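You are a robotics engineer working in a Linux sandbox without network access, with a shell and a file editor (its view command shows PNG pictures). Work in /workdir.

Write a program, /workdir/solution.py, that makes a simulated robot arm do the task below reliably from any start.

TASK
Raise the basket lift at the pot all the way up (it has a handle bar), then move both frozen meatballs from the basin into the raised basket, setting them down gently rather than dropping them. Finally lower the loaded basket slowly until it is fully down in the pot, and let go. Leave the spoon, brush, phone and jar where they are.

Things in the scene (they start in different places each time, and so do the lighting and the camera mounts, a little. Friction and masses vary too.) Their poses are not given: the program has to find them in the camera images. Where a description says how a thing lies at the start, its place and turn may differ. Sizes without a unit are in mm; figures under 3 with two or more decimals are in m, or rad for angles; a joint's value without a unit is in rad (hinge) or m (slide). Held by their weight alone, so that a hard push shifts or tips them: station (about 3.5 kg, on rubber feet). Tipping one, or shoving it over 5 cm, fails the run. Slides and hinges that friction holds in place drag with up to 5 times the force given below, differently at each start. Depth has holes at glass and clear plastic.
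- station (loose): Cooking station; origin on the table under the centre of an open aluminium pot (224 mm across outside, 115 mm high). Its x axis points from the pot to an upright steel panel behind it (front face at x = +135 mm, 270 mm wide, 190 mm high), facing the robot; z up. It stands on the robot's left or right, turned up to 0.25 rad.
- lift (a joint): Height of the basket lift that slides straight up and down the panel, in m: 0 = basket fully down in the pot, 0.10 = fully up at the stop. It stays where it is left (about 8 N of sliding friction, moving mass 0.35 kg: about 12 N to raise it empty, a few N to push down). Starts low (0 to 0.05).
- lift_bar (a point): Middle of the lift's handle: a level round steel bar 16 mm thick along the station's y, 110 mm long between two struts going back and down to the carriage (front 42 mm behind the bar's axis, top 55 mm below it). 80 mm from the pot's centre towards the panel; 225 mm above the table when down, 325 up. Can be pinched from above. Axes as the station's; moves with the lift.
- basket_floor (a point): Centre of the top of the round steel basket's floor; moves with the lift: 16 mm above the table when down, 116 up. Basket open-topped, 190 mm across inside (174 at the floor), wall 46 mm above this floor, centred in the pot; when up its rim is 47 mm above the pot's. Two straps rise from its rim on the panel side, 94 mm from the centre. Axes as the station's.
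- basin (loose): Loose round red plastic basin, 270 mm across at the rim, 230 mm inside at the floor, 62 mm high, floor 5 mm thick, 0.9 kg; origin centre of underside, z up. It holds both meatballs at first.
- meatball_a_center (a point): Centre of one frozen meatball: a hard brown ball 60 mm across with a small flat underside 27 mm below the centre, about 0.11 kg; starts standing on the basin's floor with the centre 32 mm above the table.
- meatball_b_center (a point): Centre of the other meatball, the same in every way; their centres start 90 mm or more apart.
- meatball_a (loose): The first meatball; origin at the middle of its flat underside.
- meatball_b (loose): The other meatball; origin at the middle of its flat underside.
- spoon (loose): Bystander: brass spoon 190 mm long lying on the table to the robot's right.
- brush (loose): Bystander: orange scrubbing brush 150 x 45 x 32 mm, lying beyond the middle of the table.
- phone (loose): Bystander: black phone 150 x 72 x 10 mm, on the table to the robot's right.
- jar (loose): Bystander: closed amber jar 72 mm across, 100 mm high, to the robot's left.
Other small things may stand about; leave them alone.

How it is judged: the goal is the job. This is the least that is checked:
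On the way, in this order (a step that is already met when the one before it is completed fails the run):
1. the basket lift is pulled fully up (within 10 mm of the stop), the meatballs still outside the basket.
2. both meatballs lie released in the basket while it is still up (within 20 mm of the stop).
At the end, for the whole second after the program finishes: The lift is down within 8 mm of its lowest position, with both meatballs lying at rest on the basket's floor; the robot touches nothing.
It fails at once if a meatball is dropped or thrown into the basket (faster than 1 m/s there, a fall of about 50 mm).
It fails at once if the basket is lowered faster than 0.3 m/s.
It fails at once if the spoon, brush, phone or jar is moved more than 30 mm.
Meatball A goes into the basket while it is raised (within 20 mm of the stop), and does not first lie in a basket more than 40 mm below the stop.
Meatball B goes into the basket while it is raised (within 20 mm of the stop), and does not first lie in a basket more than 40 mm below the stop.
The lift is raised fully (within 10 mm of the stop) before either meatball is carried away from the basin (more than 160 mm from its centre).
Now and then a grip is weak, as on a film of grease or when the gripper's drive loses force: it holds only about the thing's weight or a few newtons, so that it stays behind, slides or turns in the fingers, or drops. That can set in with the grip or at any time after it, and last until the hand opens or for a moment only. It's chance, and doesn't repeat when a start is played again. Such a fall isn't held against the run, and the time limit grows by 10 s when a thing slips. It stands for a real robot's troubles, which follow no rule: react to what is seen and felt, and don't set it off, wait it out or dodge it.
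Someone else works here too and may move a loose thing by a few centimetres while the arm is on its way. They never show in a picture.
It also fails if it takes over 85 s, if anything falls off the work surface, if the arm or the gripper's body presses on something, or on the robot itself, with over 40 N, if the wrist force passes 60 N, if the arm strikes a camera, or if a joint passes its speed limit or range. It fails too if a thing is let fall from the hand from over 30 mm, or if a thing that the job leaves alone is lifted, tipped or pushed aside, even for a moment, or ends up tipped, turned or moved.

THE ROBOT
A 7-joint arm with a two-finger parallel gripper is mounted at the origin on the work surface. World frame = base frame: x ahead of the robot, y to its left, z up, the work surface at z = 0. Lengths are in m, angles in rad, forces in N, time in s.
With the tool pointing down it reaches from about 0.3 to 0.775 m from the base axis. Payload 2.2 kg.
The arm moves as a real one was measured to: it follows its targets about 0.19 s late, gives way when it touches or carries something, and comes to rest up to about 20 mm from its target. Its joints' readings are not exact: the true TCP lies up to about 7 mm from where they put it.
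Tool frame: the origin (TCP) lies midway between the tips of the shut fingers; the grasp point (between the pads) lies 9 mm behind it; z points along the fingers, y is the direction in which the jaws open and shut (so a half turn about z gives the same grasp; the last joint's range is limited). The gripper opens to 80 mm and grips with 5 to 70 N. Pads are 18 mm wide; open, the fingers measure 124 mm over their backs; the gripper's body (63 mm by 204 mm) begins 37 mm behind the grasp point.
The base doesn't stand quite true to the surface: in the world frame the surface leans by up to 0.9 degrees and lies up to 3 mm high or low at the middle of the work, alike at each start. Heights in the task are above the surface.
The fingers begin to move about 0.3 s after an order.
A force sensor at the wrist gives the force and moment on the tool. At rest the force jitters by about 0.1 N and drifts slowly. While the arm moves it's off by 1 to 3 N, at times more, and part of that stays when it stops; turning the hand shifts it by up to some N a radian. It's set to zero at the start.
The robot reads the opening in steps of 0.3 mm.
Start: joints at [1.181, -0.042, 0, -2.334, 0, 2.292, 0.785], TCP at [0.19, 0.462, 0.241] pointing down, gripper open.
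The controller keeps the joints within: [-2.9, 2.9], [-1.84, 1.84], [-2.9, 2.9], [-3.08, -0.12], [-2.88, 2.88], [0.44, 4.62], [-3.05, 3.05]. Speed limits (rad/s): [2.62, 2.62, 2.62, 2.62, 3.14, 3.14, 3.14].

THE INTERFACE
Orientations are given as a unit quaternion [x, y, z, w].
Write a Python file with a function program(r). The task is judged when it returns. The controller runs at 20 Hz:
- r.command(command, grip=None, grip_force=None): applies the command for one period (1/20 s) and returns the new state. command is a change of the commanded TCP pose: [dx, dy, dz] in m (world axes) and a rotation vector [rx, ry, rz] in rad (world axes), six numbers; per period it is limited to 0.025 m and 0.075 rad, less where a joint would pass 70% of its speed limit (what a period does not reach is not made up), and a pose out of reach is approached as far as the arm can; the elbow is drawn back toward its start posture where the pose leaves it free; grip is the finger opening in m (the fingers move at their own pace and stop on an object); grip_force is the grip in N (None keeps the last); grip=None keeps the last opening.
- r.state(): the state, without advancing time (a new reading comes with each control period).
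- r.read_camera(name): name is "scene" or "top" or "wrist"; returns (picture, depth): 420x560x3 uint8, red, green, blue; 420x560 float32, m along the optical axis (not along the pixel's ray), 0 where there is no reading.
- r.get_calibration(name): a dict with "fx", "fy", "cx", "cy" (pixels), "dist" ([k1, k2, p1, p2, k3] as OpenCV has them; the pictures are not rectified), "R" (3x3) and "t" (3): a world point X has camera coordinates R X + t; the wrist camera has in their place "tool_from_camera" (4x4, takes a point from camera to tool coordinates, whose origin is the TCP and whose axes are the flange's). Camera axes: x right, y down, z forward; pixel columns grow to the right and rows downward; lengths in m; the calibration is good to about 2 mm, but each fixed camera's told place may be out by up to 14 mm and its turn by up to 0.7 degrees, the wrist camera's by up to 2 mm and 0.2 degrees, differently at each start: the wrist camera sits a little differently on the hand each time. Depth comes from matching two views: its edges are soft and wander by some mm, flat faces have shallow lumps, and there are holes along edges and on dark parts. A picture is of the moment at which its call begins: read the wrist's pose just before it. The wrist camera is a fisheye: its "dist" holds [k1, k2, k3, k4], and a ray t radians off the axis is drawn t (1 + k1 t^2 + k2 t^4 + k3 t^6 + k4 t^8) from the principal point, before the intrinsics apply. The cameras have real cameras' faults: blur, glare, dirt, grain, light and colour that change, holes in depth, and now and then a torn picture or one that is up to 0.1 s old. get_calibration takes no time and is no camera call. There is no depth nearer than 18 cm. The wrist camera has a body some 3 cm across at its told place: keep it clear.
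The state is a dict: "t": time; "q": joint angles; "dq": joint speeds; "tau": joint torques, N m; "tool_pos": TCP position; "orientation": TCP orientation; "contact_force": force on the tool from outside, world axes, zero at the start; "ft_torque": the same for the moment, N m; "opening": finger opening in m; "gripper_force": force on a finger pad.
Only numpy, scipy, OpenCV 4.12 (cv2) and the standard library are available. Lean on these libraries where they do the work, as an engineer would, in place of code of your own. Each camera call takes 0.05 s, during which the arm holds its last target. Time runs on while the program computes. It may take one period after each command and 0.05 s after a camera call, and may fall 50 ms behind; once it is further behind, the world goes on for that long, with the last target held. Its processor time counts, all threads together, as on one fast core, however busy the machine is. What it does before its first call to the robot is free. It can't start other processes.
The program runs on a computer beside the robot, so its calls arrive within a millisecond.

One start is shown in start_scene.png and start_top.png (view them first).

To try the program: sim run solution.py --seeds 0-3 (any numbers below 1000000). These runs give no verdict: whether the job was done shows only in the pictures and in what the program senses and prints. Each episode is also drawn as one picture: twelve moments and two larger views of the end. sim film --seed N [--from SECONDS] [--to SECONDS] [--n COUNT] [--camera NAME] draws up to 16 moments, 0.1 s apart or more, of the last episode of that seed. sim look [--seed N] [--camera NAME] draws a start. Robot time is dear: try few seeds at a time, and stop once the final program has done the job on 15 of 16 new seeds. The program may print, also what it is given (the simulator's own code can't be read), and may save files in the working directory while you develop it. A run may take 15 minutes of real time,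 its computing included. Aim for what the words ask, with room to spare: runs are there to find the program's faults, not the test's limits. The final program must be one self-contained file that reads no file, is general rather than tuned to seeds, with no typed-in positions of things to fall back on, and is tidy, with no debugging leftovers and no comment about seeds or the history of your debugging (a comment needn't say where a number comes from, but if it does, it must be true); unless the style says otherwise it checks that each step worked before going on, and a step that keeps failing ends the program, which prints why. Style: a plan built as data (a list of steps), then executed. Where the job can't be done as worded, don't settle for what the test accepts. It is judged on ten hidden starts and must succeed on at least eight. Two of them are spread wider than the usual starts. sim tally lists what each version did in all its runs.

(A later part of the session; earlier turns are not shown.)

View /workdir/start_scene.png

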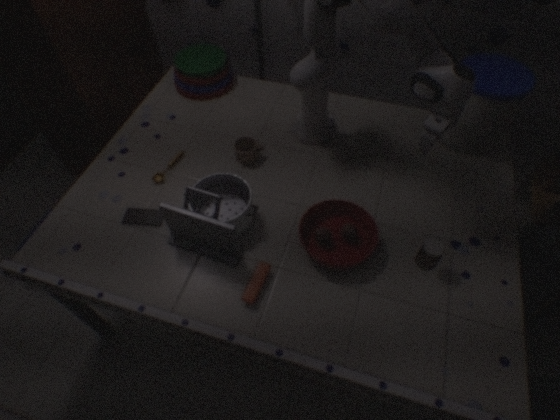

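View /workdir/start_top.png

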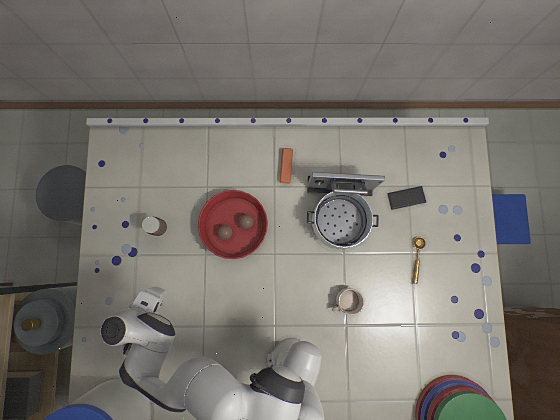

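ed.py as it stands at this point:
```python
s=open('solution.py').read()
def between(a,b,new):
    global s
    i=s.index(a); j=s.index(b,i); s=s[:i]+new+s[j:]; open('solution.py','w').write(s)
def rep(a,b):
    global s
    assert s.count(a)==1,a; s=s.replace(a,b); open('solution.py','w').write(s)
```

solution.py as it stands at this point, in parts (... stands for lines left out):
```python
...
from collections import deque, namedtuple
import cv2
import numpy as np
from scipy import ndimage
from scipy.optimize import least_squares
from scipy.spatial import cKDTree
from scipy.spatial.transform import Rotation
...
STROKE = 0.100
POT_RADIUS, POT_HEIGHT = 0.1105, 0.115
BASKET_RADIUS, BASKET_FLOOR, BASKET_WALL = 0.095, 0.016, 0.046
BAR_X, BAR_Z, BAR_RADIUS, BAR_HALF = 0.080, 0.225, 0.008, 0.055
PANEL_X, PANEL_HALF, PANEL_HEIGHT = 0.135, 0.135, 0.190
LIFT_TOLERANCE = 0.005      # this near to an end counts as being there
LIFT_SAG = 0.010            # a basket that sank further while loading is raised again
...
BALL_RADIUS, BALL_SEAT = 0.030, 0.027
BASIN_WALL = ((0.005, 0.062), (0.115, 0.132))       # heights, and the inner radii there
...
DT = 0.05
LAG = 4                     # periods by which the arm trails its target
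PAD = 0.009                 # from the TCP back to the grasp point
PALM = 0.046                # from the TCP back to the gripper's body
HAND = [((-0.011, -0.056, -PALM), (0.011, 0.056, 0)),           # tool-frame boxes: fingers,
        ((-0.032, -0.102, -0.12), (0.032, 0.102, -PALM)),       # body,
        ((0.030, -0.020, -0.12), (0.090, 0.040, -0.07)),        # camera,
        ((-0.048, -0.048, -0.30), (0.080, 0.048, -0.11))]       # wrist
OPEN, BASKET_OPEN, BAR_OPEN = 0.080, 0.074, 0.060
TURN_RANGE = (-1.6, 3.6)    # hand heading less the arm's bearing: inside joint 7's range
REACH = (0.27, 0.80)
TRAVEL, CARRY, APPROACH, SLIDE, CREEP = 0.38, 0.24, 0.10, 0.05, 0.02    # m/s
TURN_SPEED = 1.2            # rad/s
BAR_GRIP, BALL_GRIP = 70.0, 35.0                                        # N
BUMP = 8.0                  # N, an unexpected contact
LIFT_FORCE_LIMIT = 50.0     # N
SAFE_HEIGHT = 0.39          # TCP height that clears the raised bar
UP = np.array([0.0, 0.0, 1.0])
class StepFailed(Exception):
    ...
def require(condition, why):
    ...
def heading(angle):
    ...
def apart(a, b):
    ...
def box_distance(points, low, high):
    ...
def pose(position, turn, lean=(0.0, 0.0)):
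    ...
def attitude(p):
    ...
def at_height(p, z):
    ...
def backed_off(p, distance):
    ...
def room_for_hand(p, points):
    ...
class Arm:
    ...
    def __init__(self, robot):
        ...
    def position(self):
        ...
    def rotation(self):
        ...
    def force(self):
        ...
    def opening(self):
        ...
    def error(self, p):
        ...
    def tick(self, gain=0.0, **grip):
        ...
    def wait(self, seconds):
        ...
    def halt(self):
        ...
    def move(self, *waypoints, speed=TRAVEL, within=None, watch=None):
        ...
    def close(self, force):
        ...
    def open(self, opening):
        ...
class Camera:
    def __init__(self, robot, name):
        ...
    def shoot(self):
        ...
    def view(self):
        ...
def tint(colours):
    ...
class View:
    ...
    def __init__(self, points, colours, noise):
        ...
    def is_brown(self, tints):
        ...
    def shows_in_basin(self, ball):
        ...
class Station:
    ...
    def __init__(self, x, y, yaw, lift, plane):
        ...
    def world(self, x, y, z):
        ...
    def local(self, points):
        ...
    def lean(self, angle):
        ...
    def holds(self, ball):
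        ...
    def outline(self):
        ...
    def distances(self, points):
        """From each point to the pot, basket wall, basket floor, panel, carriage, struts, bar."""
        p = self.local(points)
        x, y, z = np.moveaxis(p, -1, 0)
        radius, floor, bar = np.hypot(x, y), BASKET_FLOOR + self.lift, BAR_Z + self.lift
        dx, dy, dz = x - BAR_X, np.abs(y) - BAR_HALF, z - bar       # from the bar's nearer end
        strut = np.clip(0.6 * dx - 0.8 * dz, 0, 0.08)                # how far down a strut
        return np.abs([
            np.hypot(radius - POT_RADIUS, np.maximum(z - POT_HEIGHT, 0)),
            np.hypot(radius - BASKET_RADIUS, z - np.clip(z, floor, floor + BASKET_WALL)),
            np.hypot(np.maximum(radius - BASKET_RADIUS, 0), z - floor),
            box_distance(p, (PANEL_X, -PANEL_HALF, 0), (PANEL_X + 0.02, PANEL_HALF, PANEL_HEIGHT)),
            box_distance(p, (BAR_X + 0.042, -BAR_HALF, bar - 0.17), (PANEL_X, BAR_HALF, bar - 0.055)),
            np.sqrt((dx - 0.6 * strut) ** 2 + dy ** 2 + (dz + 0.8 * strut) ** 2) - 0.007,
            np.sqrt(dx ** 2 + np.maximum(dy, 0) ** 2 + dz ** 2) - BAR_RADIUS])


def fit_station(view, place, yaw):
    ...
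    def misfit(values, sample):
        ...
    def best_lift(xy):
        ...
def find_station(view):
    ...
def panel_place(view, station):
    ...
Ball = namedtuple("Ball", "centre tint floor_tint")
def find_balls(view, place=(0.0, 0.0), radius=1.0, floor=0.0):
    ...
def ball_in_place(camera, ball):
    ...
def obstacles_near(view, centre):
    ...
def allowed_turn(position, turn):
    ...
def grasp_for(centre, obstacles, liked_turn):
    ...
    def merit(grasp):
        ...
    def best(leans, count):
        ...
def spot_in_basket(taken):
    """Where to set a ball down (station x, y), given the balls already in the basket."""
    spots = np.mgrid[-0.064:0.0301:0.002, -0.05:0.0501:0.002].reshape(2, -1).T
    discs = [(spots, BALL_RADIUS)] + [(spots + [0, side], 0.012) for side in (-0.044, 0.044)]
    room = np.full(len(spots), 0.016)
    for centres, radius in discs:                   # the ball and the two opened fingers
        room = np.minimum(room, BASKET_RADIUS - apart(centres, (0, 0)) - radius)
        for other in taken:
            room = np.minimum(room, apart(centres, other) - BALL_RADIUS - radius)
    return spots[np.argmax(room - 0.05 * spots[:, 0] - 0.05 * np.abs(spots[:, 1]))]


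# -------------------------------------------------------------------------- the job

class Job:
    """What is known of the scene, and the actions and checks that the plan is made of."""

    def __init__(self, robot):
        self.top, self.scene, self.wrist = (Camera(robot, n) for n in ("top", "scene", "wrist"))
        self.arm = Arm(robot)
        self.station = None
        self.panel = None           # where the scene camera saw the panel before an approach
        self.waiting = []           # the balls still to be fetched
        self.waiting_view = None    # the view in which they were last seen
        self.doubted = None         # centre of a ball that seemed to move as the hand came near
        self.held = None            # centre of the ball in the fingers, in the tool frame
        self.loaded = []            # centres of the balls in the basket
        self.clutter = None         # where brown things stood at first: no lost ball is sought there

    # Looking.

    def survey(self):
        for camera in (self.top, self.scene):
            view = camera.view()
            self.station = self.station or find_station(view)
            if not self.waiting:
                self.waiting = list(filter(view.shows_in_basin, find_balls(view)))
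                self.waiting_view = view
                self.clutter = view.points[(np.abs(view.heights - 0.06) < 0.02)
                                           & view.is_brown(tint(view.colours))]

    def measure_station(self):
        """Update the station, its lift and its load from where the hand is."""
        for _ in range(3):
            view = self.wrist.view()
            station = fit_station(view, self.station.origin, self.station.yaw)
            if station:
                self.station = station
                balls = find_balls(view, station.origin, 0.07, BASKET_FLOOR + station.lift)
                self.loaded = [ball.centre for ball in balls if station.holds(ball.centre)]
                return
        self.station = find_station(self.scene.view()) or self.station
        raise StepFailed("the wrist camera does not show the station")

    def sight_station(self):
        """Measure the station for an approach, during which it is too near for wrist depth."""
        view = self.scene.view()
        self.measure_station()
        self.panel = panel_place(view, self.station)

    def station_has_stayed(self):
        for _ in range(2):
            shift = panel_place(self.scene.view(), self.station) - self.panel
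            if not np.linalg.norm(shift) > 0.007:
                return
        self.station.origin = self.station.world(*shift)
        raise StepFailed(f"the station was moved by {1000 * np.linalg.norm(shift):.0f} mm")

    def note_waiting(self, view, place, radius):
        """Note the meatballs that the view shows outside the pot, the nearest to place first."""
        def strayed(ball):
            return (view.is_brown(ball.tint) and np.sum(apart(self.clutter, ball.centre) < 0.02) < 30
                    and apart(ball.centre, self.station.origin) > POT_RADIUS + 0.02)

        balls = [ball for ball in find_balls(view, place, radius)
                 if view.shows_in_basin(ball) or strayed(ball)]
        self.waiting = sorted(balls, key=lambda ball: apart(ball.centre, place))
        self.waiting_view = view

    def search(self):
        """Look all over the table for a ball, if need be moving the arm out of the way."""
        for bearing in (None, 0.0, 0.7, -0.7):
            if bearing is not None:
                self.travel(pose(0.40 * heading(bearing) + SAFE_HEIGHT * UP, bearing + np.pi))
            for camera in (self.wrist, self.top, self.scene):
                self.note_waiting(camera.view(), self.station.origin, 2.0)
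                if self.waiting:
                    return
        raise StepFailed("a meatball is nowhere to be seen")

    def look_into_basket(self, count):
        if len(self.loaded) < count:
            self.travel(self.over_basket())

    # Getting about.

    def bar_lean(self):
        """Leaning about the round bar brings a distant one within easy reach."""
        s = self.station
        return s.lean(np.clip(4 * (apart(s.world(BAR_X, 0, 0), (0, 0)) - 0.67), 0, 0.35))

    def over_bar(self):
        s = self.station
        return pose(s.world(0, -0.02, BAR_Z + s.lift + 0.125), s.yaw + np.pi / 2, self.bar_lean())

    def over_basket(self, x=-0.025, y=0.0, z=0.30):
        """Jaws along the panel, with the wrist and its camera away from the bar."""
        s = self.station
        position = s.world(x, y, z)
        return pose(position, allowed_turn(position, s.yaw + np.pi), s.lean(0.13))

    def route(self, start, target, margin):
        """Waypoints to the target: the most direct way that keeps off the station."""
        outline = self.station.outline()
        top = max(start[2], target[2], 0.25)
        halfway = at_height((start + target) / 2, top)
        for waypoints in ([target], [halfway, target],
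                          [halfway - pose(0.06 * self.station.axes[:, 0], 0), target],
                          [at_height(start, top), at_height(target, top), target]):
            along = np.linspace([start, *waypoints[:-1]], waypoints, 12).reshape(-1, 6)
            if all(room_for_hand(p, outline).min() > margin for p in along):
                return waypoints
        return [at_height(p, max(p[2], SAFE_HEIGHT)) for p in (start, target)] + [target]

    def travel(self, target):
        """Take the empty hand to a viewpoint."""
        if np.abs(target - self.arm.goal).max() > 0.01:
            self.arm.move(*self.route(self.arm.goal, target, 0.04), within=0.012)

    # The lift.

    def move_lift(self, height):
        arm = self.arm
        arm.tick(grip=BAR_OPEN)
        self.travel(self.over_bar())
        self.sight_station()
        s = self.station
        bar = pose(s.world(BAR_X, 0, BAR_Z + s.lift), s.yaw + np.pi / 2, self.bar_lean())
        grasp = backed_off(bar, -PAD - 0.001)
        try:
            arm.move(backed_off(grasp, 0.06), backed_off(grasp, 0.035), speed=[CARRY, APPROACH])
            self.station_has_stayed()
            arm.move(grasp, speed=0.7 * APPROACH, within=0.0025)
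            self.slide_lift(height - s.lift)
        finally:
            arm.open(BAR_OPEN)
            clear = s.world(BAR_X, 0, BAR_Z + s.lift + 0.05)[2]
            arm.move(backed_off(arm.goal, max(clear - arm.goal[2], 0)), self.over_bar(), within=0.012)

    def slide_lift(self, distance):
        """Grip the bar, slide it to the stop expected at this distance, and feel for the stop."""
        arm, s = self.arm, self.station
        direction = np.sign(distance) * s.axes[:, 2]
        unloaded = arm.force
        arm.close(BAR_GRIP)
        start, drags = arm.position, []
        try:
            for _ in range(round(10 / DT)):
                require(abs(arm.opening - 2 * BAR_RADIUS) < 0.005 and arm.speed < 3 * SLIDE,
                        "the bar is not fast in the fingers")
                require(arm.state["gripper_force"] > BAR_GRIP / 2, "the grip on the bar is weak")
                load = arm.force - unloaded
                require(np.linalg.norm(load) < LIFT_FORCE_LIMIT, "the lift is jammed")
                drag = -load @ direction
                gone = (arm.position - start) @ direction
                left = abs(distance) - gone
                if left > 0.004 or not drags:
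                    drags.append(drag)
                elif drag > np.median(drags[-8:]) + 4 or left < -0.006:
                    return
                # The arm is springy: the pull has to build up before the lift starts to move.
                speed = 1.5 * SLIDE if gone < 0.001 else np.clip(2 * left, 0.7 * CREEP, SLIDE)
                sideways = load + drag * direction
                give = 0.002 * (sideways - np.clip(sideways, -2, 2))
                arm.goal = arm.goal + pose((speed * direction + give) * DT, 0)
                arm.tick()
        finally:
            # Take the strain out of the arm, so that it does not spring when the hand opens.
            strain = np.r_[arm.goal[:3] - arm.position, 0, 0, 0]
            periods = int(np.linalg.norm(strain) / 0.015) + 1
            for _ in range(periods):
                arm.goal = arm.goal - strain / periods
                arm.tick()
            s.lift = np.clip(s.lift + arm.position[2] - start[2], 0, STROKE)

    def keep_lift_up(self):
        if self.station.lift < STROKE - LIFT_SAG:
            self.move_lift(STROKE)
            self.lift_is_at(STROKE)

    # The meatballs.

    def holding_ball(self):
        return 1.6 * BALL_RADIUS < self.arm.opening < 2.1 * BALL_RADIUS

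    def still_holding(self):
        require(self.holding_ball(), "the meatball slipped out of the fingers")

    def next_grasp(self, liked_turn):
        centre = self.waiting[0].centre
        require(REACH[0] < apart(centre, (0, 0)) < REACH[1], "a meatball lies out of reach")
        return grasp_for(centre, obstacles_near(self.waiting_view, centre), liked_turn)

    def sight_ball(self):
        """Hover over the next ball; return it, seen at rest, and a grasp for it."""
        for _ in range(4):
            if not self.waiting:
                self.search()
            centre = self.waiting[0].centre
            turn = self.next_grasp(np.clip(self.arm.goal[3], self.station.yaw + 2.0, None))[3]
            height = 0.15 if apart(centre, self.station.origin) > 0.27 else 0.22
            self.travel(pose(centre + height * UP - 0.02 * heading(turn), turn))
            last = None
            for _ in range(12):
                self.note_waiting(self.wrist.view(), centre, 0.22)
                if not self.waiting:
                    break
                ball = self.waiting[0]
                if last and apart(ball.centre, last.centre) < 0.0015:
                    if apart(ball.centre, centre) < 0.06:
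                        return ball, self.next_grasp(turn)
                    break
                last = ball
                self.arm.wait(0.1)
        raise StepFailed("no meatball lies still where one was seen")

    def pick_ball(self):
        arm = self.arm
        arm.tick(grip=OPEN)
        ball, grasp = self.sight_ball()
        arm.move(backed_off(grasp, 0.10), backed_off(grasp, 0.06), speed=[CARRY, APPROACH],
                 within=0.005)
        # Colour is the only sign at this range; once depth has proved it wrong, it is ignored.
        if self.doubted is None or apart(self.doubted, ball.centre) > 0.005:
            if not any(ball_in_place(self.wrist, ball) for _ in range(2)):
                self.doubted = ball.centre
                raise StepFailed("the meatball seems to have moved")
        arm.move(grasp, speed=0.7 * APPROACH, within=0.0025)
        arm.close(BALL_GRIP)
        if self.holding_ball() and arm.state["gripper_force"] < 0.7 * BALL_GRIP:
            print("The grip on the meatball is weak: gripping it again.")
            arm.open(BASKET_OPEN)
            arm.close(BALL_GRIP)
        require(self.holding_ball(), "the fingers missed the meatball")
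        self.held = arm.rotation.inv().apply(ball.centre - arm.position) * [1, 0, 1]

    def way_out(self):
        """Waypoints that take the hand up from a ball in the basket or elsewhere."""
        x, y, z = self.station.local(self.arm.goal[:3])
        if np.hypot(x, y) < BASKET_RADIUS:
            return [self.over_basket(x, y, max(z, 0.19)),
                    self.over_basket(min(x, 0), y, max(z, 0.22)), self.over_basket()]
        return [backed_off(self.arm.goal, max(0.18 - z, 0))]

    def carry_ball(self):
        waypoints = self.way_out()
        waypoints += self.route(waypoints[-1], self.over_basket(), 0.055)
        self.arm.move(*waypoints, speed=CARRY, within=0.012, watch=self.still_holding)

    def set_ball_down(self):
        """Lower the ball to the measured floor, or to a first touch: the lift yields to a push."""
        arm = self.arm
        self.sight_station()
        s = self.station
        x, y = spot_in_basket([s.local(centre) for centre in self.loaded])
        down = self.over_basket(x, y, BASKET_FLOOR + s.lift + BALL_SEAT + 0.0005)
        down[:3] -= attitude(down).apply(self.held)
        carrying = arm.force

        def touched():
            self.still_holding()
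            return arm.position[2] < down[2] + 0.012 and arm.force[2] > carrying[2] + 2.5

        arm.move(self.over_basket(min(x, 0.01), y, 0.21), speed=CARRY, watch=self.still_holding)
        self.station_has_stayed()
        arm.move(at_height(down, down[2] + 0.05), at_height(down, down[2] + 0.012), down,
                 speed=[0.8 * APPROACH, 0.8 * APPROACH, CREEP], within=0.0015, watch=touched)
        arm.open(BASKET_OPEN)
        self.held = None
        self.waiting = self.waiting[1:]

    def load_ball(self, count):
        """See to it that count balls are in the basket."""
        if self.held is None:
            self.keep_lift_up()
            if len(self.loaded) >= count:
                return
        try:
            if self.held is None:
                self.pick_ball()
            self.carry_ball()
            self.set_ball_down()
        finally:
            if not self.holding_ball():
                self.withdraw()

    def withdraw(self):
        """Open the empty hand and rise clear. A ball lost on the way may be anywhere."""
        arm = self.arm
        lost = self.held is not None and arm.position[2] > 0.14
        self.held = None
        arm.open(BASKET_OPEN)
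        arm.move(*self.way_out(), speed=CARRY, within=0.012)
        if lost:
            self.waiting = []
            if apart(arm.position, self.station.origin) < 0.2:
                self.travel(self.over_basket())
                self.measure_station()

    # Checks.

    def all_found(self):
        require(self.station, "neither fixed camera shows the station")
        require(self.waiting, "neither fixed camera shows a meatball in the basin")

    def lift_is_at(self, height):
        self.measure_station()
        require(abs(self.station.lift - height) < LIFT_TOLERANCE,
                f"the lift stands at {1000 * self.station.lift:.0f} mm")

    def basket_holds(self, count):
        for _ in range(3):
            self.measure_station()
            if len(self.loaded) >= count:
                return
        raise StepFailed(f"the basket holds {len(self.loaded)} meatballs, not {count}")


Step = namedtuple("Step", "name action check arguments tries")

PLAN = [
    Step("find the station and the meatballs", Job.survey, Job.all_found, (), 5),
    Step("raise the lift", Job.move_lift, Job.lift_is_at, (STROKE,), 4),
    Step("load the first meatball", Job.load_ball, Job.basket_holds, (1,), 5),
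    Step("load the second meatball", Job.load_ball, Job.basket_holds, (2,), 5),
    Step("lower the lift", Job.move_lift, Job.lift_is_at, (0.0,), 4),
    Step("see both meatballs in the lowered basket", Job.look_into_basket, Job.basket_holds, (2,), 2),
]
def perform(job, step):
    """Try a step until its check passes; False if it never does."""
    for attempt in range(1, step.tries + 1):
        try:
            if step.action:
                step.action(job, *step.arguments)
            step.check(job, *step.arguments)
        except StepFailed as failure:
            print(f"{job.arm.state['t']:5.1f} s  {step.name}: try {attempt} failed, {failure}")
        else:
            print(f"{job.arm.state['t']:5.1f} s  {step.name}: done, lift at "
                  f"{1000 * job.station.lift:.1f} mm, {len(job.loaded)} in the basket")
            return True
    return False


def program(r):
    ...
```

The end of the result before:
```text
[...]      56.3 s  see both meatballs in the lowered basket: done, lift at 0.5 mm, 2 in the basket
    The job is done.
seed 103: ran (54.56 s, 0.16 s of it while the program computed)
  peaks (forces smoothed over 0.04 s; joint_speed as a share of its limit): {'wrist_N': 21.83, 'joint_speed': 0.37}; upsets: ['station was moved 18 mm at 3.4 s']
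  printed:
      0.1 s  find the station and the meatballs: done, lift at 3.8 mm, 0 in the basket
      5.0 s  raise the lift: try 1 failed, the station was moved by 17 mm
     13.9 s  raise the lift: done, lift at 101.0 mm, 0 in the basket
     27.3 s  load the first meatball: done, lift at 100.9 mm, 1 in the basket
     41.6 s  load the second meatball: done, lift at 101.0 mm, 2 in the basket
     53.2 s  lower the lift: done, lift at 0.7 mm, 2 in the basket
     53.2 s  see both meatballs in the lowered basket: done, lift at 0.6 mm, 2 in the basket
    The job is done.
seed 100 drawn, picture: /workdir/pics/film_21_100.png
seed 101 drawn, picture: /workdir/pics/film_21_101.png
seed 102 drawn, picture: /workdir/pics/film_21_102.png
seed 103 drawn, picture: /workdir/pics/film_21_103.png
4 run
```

```bash
cd /workdir; sim film --seed 102 --from 4.5 --to 6.0 --n 12 --camera wrist; cp $(ls -t pics/part_*_102.png | head -1) pics/a.png
```

View /workdir/pics/a.png

```text
picture: /workdir/pics/part_2_102.png
```

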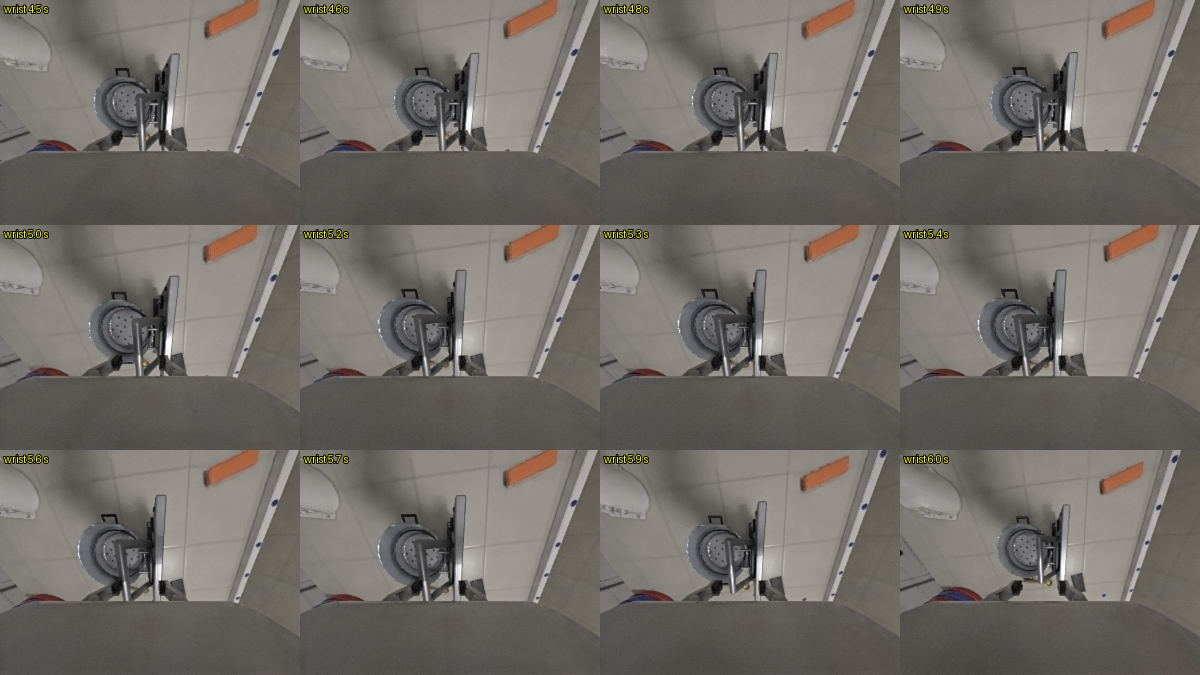

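```bash
cd /workdir; python3 - <<'E'
from ed import *
rep('''            return arm.position[2] < down[2] + 0.012 and arm.force[2] > carrying[2] + 2.5
''','''            support, near_floor = arm.force[2] - carrying[2], arm.position[2] < down[2] + 0.012
            require(near_floor or support < BUMP / 2, "the meatball met something above the floor")
            return near_floor and support > 2.5
''')
rep('''watch=touched)
''','''watch=touched)
        self.station_has_stayed()
''')
rep('''            if step.action:
                step.action(''','''            step.action(''')
rep('''            box_distance(p, (BAR_X + 0.042, -BAR_HALF, bar - 0.17), (PANEL_X, BAR_HALF, bar - 0.055)),''','''            box_distance(p, (BAR_X + 0.042, -BAR_HALF, bar - 0.17),
                         (PANEL_X, BAR_HALF, bar - 0.055)),''')
rep('''            clear = s.world(BAR_X, 0, BAR_Z + s.lift + 0.05)[2]
            arm.move(backed_off(arm.goal, max(clear - arm.goal[2], 0)), self.over_bar(), within=0.012)''','''            rise = s.world(BAR_X, 0, BAR_Z + s.lift + 0.05)[2] - arm.goal[2]
            arm.move(backed_off(arm.goal, max(rise, 0)), self.over_bar(), within=0.012)''')
rep('"see both meatballs in the lowered basket"','"see both meatballs down in the pot"')
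rep("the bar is not fast in the fingers","the bar is not held firmly")
E
sim run solution.py --seeds 200-205 | grep -v -e 'find the st' -e drawn
```

```text
seed 200: ran (52.07 s, 0.17 s of it while the program computed)
  peaks (forces smoothed over 0.04 s; joint_speed as a share of its limit): {'wrist_N': 21.05, 'joint_speed': 0.48}
  printed:
     11.2 s  raise the lift: done, lift at 99.6 mm, 0 in the basket
     24.3 s  load the first meatball: done, lift at 99.9 mm, 1 in the basket
     40.5 s  load the second meatball: done, lift at 100.0 mm, 2 in the basket
     50.7 s  lower the lift: done, lift at 0.1 mm, 2 in the basket
     50.7 s  see both meatballs down in the pot: done, lift at 0.2 mm, 2 in the basket
    The job is done.
seed 201: ran (53.4 s, 0.15 s of it while the program computed)
  peaks (forces smoothed over 0.04 s; joint_speed as a share of its limit): {'wrist_N': 20.69, 'joint_speed': 0.52}
  printed:
     12.3 s  raise the lift: done, lift at 101.3 mm, 0 in the basket
     25.5 s  load the first meatball: done, lift at 101.1 mm, 1 in the basket
     40.7 s  load the second meatball: done, lift at 101.2 mm, 2 in the basket
     52.0 s  lower the lift: done, lift at 0.9 mm, 2 in the basket
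     52.0 s  see both meatballs down in the pot: done, lift at 0.8 mm, 2 in the basket
    The job is done.
seed 202: ran (50.61 s, 0.16 s of it while the program computed)
  peaks (forces smoothed over 0.04 s; joint_speed as a share of its limit): {'wrist_N': 21.27, 'joint_speed': 0.63}
  printed:
     11.5 s  raise the lift: done, lift at 100.6 mm, 0 in the basket
     24.4 s  load the first meatball: done, lift at 100.7 mm, 1 in the basket
     39.2 s  load the second meatball: done, lift at 100.7 mm, 2 in the basket
     49.2 s  lower the lift: done, lift at 0.5 mm, 2 in the basket
     49.2 s  see both meatballs down in the pot: done, lift at 0.5 mm, 2 in the basket
    The job is done.
seed 203: ran (58.95 s, 0.15 s of it while the program computed)
  peaks (forces smoothed over 0.04 s; joint_speed as a share of its limit): {'wrist_N': 21.45, 'joint_speed': 0.39}; upsets: ['station was moved 23 mm at 24.6 s']
  printed:
     12.9 s  raise the lift: done, lift at 100.6 mm, 0 in the basket
     25.6 s  load the first meatball: try 1 failed, the station was moved by 20 mm
     31.4 s  load the first meatball: done, lift at 100.7 mm, 1 in the basket
     47.3 s  load the second meatball: done, lift at 100.7 mm, 2 in the basket
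     57.5 s  lower the lift: done, lift at 0.6 mm, 2 in the basket
     57.5 s  see both meatballs down in the pot: done, lift at 0.5 mm, 2 in the basket
    The job is done.
seed 204: ran (54.78 s, 0.12 s of it while the program computed)
  peaks (forces smoothed over 0.04 s; joint_speed as a share of its limit): {'wrist_N': 21.48, 'joint_speed': 0.41}
  printed:
     12.6 s  raise the lift: done, lift at 100.7 mm, 0 in the basket
     26.8 s  load the first meatball: done, lift at 100.6 mm, 1 in the basket
     42.0 s  load the second meatball: done, lift at 100.6 mm, 2 in the basket
     53.4 s  lower the lift: done, lift at 0.6 mm, 2 in the basket
     53.4 s  see both meatballs down in the pot: done, lift at 0.7 mm, 2 in the basket
    The job is done.
seed 205: ran (58.26 s, 0.16 s of it while the program computed)
  peaks (forces smoothed over 0.04 s; joint_speed as a share of its limit): {'wrist_N': 18.05, 'joint_speed': 0.4}; upsets: ['station was moved 21 mm at 23.1 s']
  printed:
     12.6 s  raise the lift: done, lift at 100.4 mm, 0 in the basket
     24.8 s  load the first meatball: try 1 failed, the station was moved by 18 mm
     30.5 s  load the first meatball: done, lift at 100.3 mm, 1 in the basket
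     46.7 s  load the second meatball: done, lift at 100.3 mm, 2 in the basket
     56.8 s  lower the lift: done, lift at 0.2 mm, 2 in the basket
     56.8 s  see both meatballs down in the pot: done, lift at 0.4 mm, 2 in the basket
    The job is done.
6 run
```

```bash
cd /workdir; sim run solution.py --seeds 206-210 | grep -v -e 'find the st' -e drawn
```

```text
seed 206: ran (64.13 s, 0.18 s of it while the program computed)
  peaks (forces smoothed over 0.04 s; joint_speed as a share of its limit): {'wrist_N': 20.9, 'joint_speed': 0.52}; upsets: ['station was moved 22 mm at 30.3 s']
  printed:
     12.3 s  raise the lift: done, lift at 100.6 mm, 0 in the basket
     21.2 s  load the first meatball: try 1 failed, the meatball slipped out of the fingers
     31.4 s  load the first meatball: try 2 failed, the station was moved by 21 mm
     37.2 s  load the first meatball: done, lift at 100.6 mm, 1 in the basket
     51.3 s  load the second meatball: done, lift at 100.6 mm, 2 in the basket
     62.7 s  lower the lift: done, lift at 0.5 mm, 2 in the basket
     62.7 s  see both meatballs down in the pot: done, lift at 0.5 mm, 2 in the basket
    The job is done.
seed 207: ran (53.91 s, 0.16 s of it while the program computed)
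  peaks (forces smoothed over 0.04 s; joint_speed as a share of its limit): {'wrist_N': 21.05, 'joint_speed': 0.58}; upsets: ['station was moved 16 mm at 4.9 s']
  printed:
     12.2 s  raise the lift: done, lift at 99.5 mm, 0 in the basket
     26.4 s  load the first meatball: done, lift at 99.6 mm, 1 in the basket
     40.8 s  load the second meatball: done, lift at 99.7 mm, 2 in the basket
     52.5 s  lower the lift: done, lift at 0.0 mm, 2 in the basket
     52.5 s  see both meatballs down in the pot: done, lift at 0.1 mm, 2 in the basket
    The job is done.
seed 208: ran (53.71 s, 0.16 s of it while the program computed)
  peaks (forces smoothed over 0.04 s; joint_speed as a share of its limit): {'wrist_N': 21.31, 'joint_speed': 0.52}
  printed:
     12.4 s  raise the lift: done, lift at 101.2 mm, 0 in the basket
     26.0 s  load the first meatball: done, lift at 101.1 mm, 1 in the basket
     42.4 s  load the second meatball: done, lift at 101.0 mm, 2 in the basket
     52.3 s  lower the lift: done, lift at 0.8 mm, 2 in the basket
     52.3 s  see both meatballs down in the pot: done, lift at 0.9 mm, 2 in the basket
    The job is done.
seed 209: ran (54.96 s, 0.16 s of it while the program computed)
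  peaks (forces smoothed over 0.04 s; joint_speed as a share of its limit): {'wrist_N': 21.4, 'joint_speed': 0.36}
  printed:
     12.1 s  raise the lift: done, lift at 100.9 mm, 0 in the basket
     26.7 s  load the first meatball: done, lift at 100.8 mm, 1 in the basket
     42.5 s  load the second meatball: done, lift at 100.9 mm, 2 in the basket
     53.6 s  lower the lift: done, lift at 0.6 mm, 2 in the basket
     53.6 s  see both meatballs down in the pot: done, lift at 0.7 mm, 2 in the basket
    The job is done.
seed 210: ran (57.43 s, 0.12 s of it while the program computed)
  peaks (forces smoothed over 0.04 s; joint_speed as a share of its limit): {'wrist_N': 21.6, 'joint_speed': 0.41}; upsets: ['station was moved 23 mm at 22.0 s']
  printed:
     11.6 s  raise the lift: done, lift at 100.2 mm, 0 in the basket
     23.7 s  load the first meatball: try 1 failed, the station was moved by 22 mm
     29.4 s  load the first meatball: done, lift at 100.3 mm, 1 in the basket
     45.8 s  load the second meatball: done, lift at 100.3 mm, 2 in the basket
     56.0 s  lower the lift: done, lift at 0.3 mm, 2 in the basket
     56.0 s  see both meatballs down in the pot: done, lift at 0.2 mm, 2 in the basket
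    The job is done.
5 run
```

```bash
cd /workdir; sim run solution.py --seeds 211-215 | grep -v -e 'find the st' -e drawn; python3 - <<'E'
import cv2,glob,numpy as np
for k in (0,1):
    t=[]
    for s in range(200+8*k,208+8*k):
        im=cv2.imread(glob.glob(f'pics/film_*_{s}.png')[0])
        a=np.hstack([im[:225,:300],im[450:675,900:],im[765:990,170:420]]);cv2.putText(a,str(s),(5,215),0,.7,(0,255,255),2);t.append(a)
    cv2.imwrite(f'pics/end{k}.png',cv2.resize(np.vstack([np.hstack(t[i:i+2]) for i in range(0,8,2)]),None,fx=1.15,fy=1.15))
E
sim tally
```

View /workdir/pics/end0.png

View /workdir/pics/end1.png

```text
seed 211: ran (57.62 s, 0.17 s of it while the program computed)
  peaks (forces smoothed over 0.04 s; joint_speed as a share of its limit): {'wrist_N': 21.2, 'joint_speed': 0.42}; upsets: ['station was moved 22 mm at 21.8 s']
  printed:
     11.3 s  raise the lift: done, lift at 100.3 mm, 0 in the basket
     22.9 s  load the first meatball: try 1 failed, the meatball met something above the floor
     28.4 s  load the first meatball: done, lift at 100.3 mm, 1 in the basket
    The grip on the meatball is weak: gripping it again.
     45.8 s  load the second meatball: done, lift at 100.4 mm, 2 in the basket
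     56.2 s  lower the lift: done, lift at 0.4 mm, 2 in the basket
     56.2 s  see both meatballs down in the pot: done, lift at 0.4 mm, 2 in the basket
    The job is done.
seed 212: ran (57.33 s, 0.18 s of it while the program computed)
  peaks (forces smoothed over 0.04 s; joint_speed as a share of its limit): {'wrist_N': 21.71, 'joint_speed': 0.38}
  printed:
     11.2 s  raise the lift: done, lift at 100.8 mm, 0 in the basket
     27.1 s  load the first meatball: done, lift at 100.7 mm, 1 in the basket
     37.4 s  load the second meatball: try 1 failed, the station was moved by 12 mm
     44.8 s  load the second meatball: done, lift at 100.7 mm, 2 in the basket
     55.9 s  lower the lift: done, lift at 0.6 mm, 2 in the basket
     55.9 s  see both meatballs down in the pot: done, lift at 0.6 mm, 2 in the basket
    The job is done.
seed 213: ran (52.88 s, 0.13 s of it while the program computed)
  peaks (forces smoothed over 0.04 s; joint_speed as a share of its limit): {'wrist_N': 18.49, 'joint_speed': 0.39}
  printed:
     11.7 s  raise the lift: done, lift at 100.6 mm, 0 in the basket
     24.8 s  load the first meatball: done, lift at 100.5 mm, 1 in the basket
     40.1 s  load the second meatball: done, lift at 100.5 mm, 2 in the basket
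     51.5 s  lower the lift: done, lift at 0.6 mm, 2 in the basket
     51.5 s  see both meatballs down in the pot: done, lift at 0.5 mm, 2 in the basket
    The job is done.
seed 214: ran (60.64 s, 0.14 s of it while the program computed)
  peaks (forces smoothed over 0.04 s; joint_speed as a share of its limit): {'wrist_N': 21.01, 'joint_speed': 0.51}; upsets: ['station was moved 24 mm at 5.0 s']
  printed:
     11.6 s  raise the lift: done, lift at 101.0 mm, 0 in the basket
     20.4 s  load the first meatball: try 1 failed, the meatball slipped out of the fingers
     32.4 s  load the first meatball: done, lift at 101.0 mm, 1 in the basket
     48.9 s  load the second meatball: done, lift at 100.9 mm, 2 in the basket
     59.2 s  lower the lift: done, lift at 0.7 mm, 2 in the basket
     59.2 s  see both meatballs down in the pot: done, lift at 0.7 mm, 2 in the basket
    The job is done.
seed 215: ran (54.47 s, 0.12 s of it while the program computed)
  peaks (forces smoothed over 0.04 s; joint_speed as a share of its limit): {'wrist_N': 20.7, 'joint_speed': 0.4}; upsets: ['station was moved 25 mm at 4.1 s']
  printed:
      5.7 s  raise the lift: try 1 failed, the station was moved by 25 mm
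     14.5 s  raise the lift: done, lift at 100.2 mm, 0 in the basket
     27.2 s  load the first meatball: done, lift at 100.3 mm, 1 in the basket
     41.6 s  load the second meatball: done, lift at 100.3 mm, 2 in the basket
     53.1 s  lower the lift: done, lift at 0.4 mm, 2 in the basket
     53.1 s  see both meatballs down in the pot: done, lift at 0.4 mm, 2 in the basket
    The job is done.
5 run
version 1, grab.py: 4 runs, on seeds 0-3; peak wrist force 0 N, highest fall 0 mm, largest shift of a thing to be left alone 0 mm
version 2, explore.py: 2 runs, on seeds 0-1; peak wrist force 2 N, highest fall 0 mm, largest shift of a thing to be left alone 0 mm
version 3, dev.py: 1 runs, on seeds 0; peak wrist force 23 N, highest fall 0 mm, largest shift of a thing to be left alone 0 mm
version 4, dev.py: 4 runs, on seeds 1-4; peak wrist force 22 N, highest fall 0 mm, largest shift of a thing to be left alone 0 mm
version 5, dev.py: 4 runs, on seeds 3,5-7; peak wrist force 21 N, highest fall 0 mm, largest shift of a thing to be left alone 0 mm
version 6, drop.py: 2 runs, on seeds 6-7; peak wrist force 22 N, highest fall 139 mm, largest shift of a thing to be left alone 0 mm
version 7, solution.py: 4 runs, on seeds 100-103; peak wrist force 22 N, highest fall 0 mm, largest shift of a thing to be left alone 0 mm
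version 8, solution.py as it stands: 16 runs, on seeds 200-215; peak wrist force 22 N, highest fall 0 mm, largest shift of a thing to be left alone 0 mm
```

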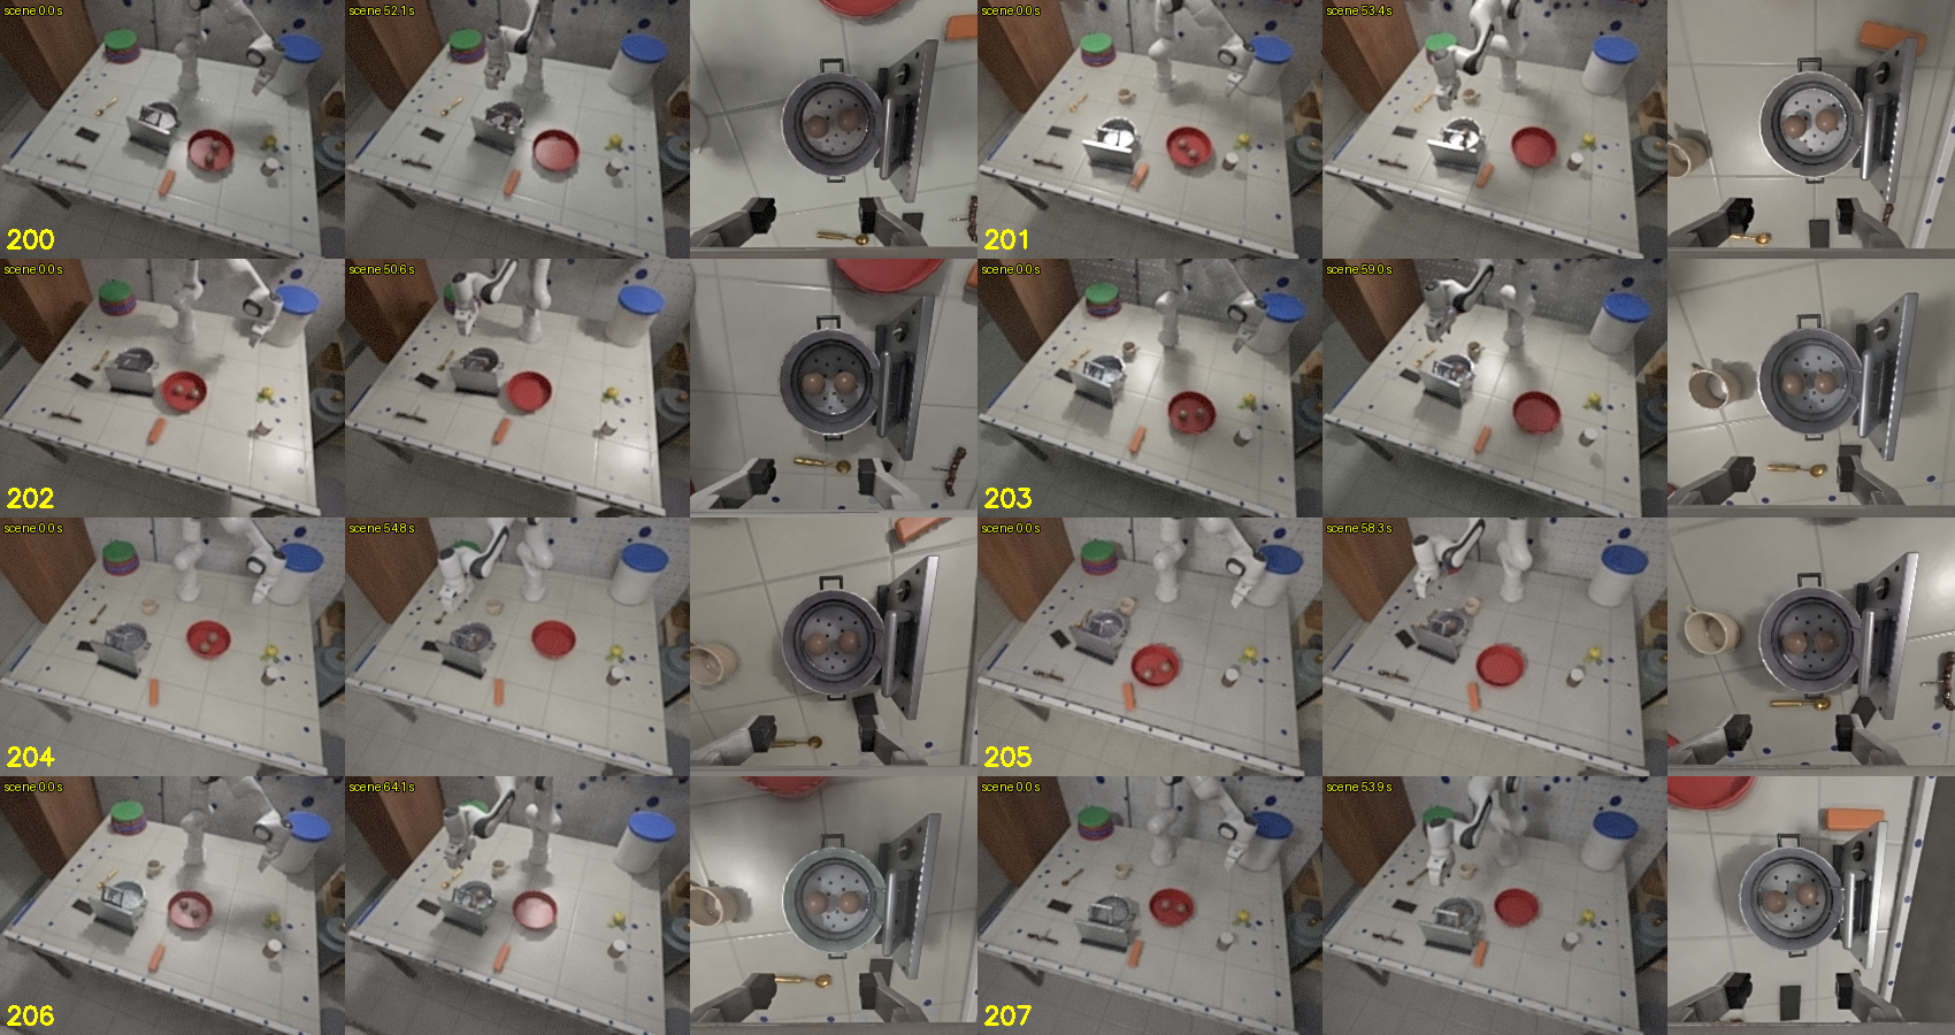

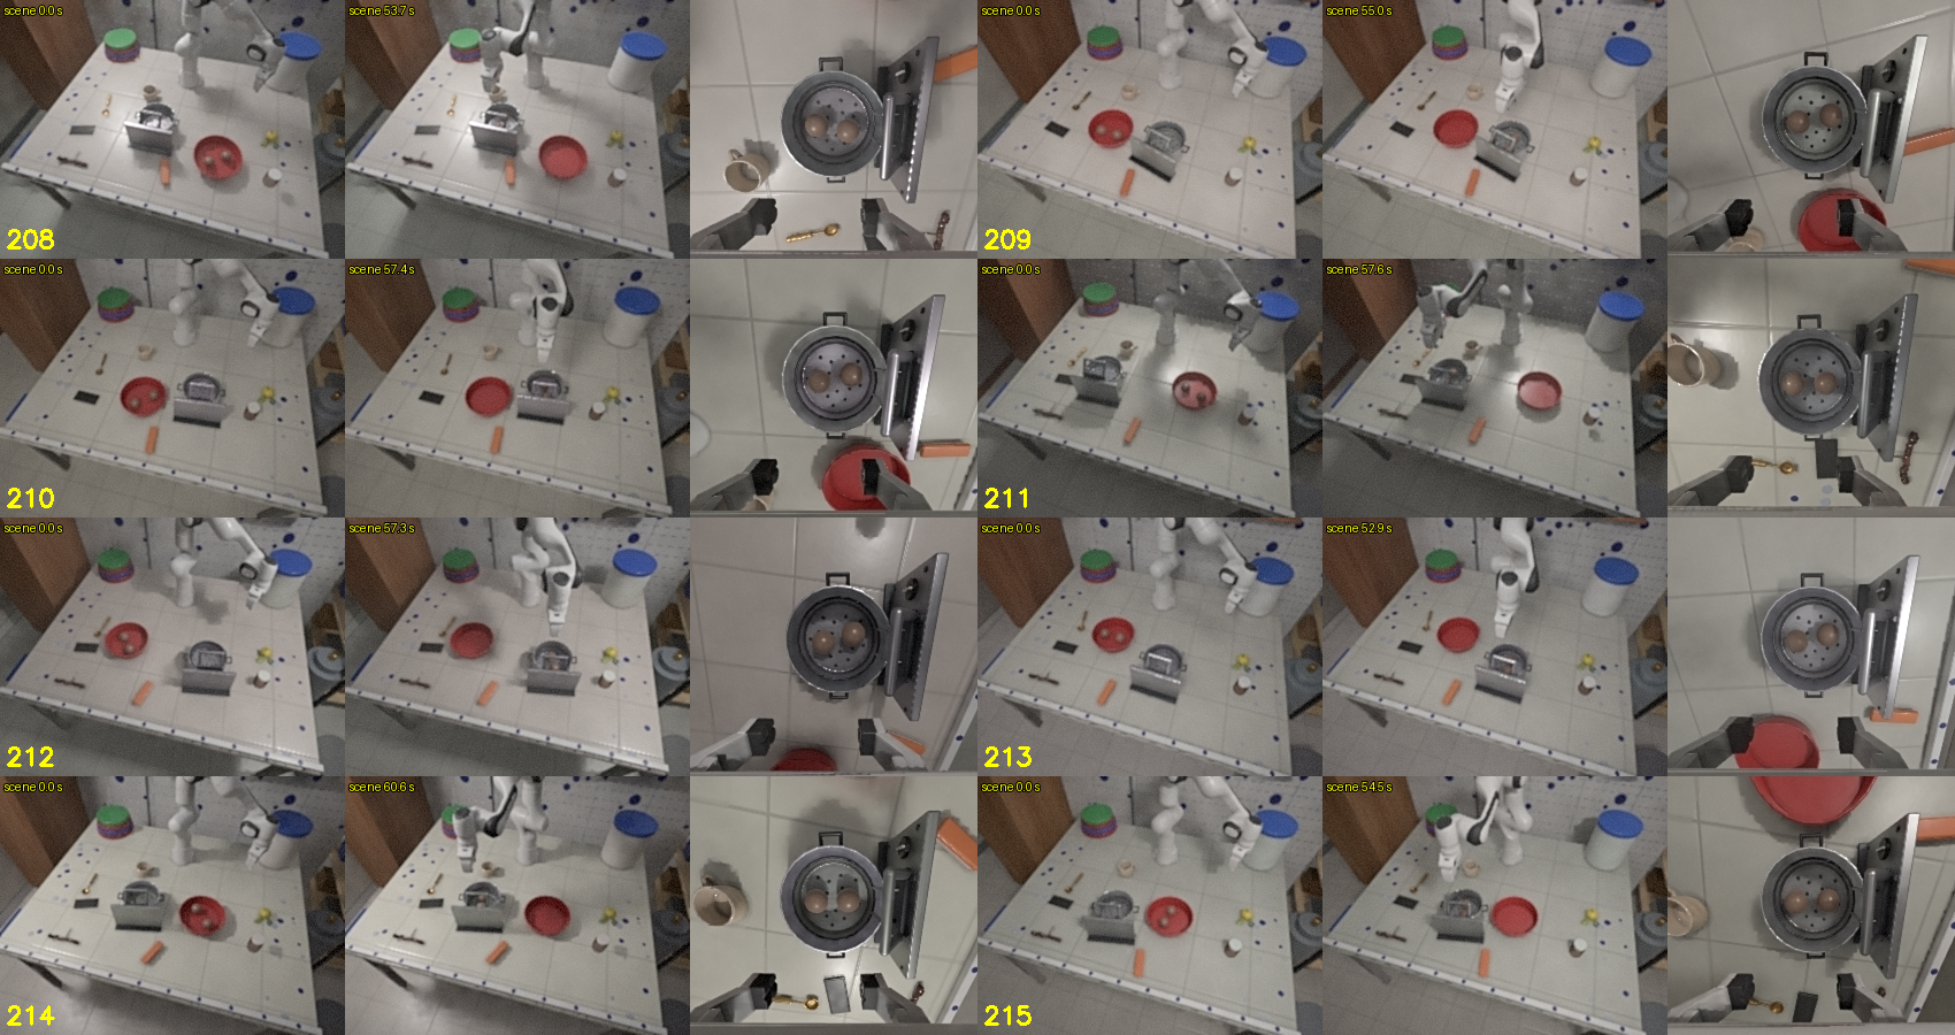

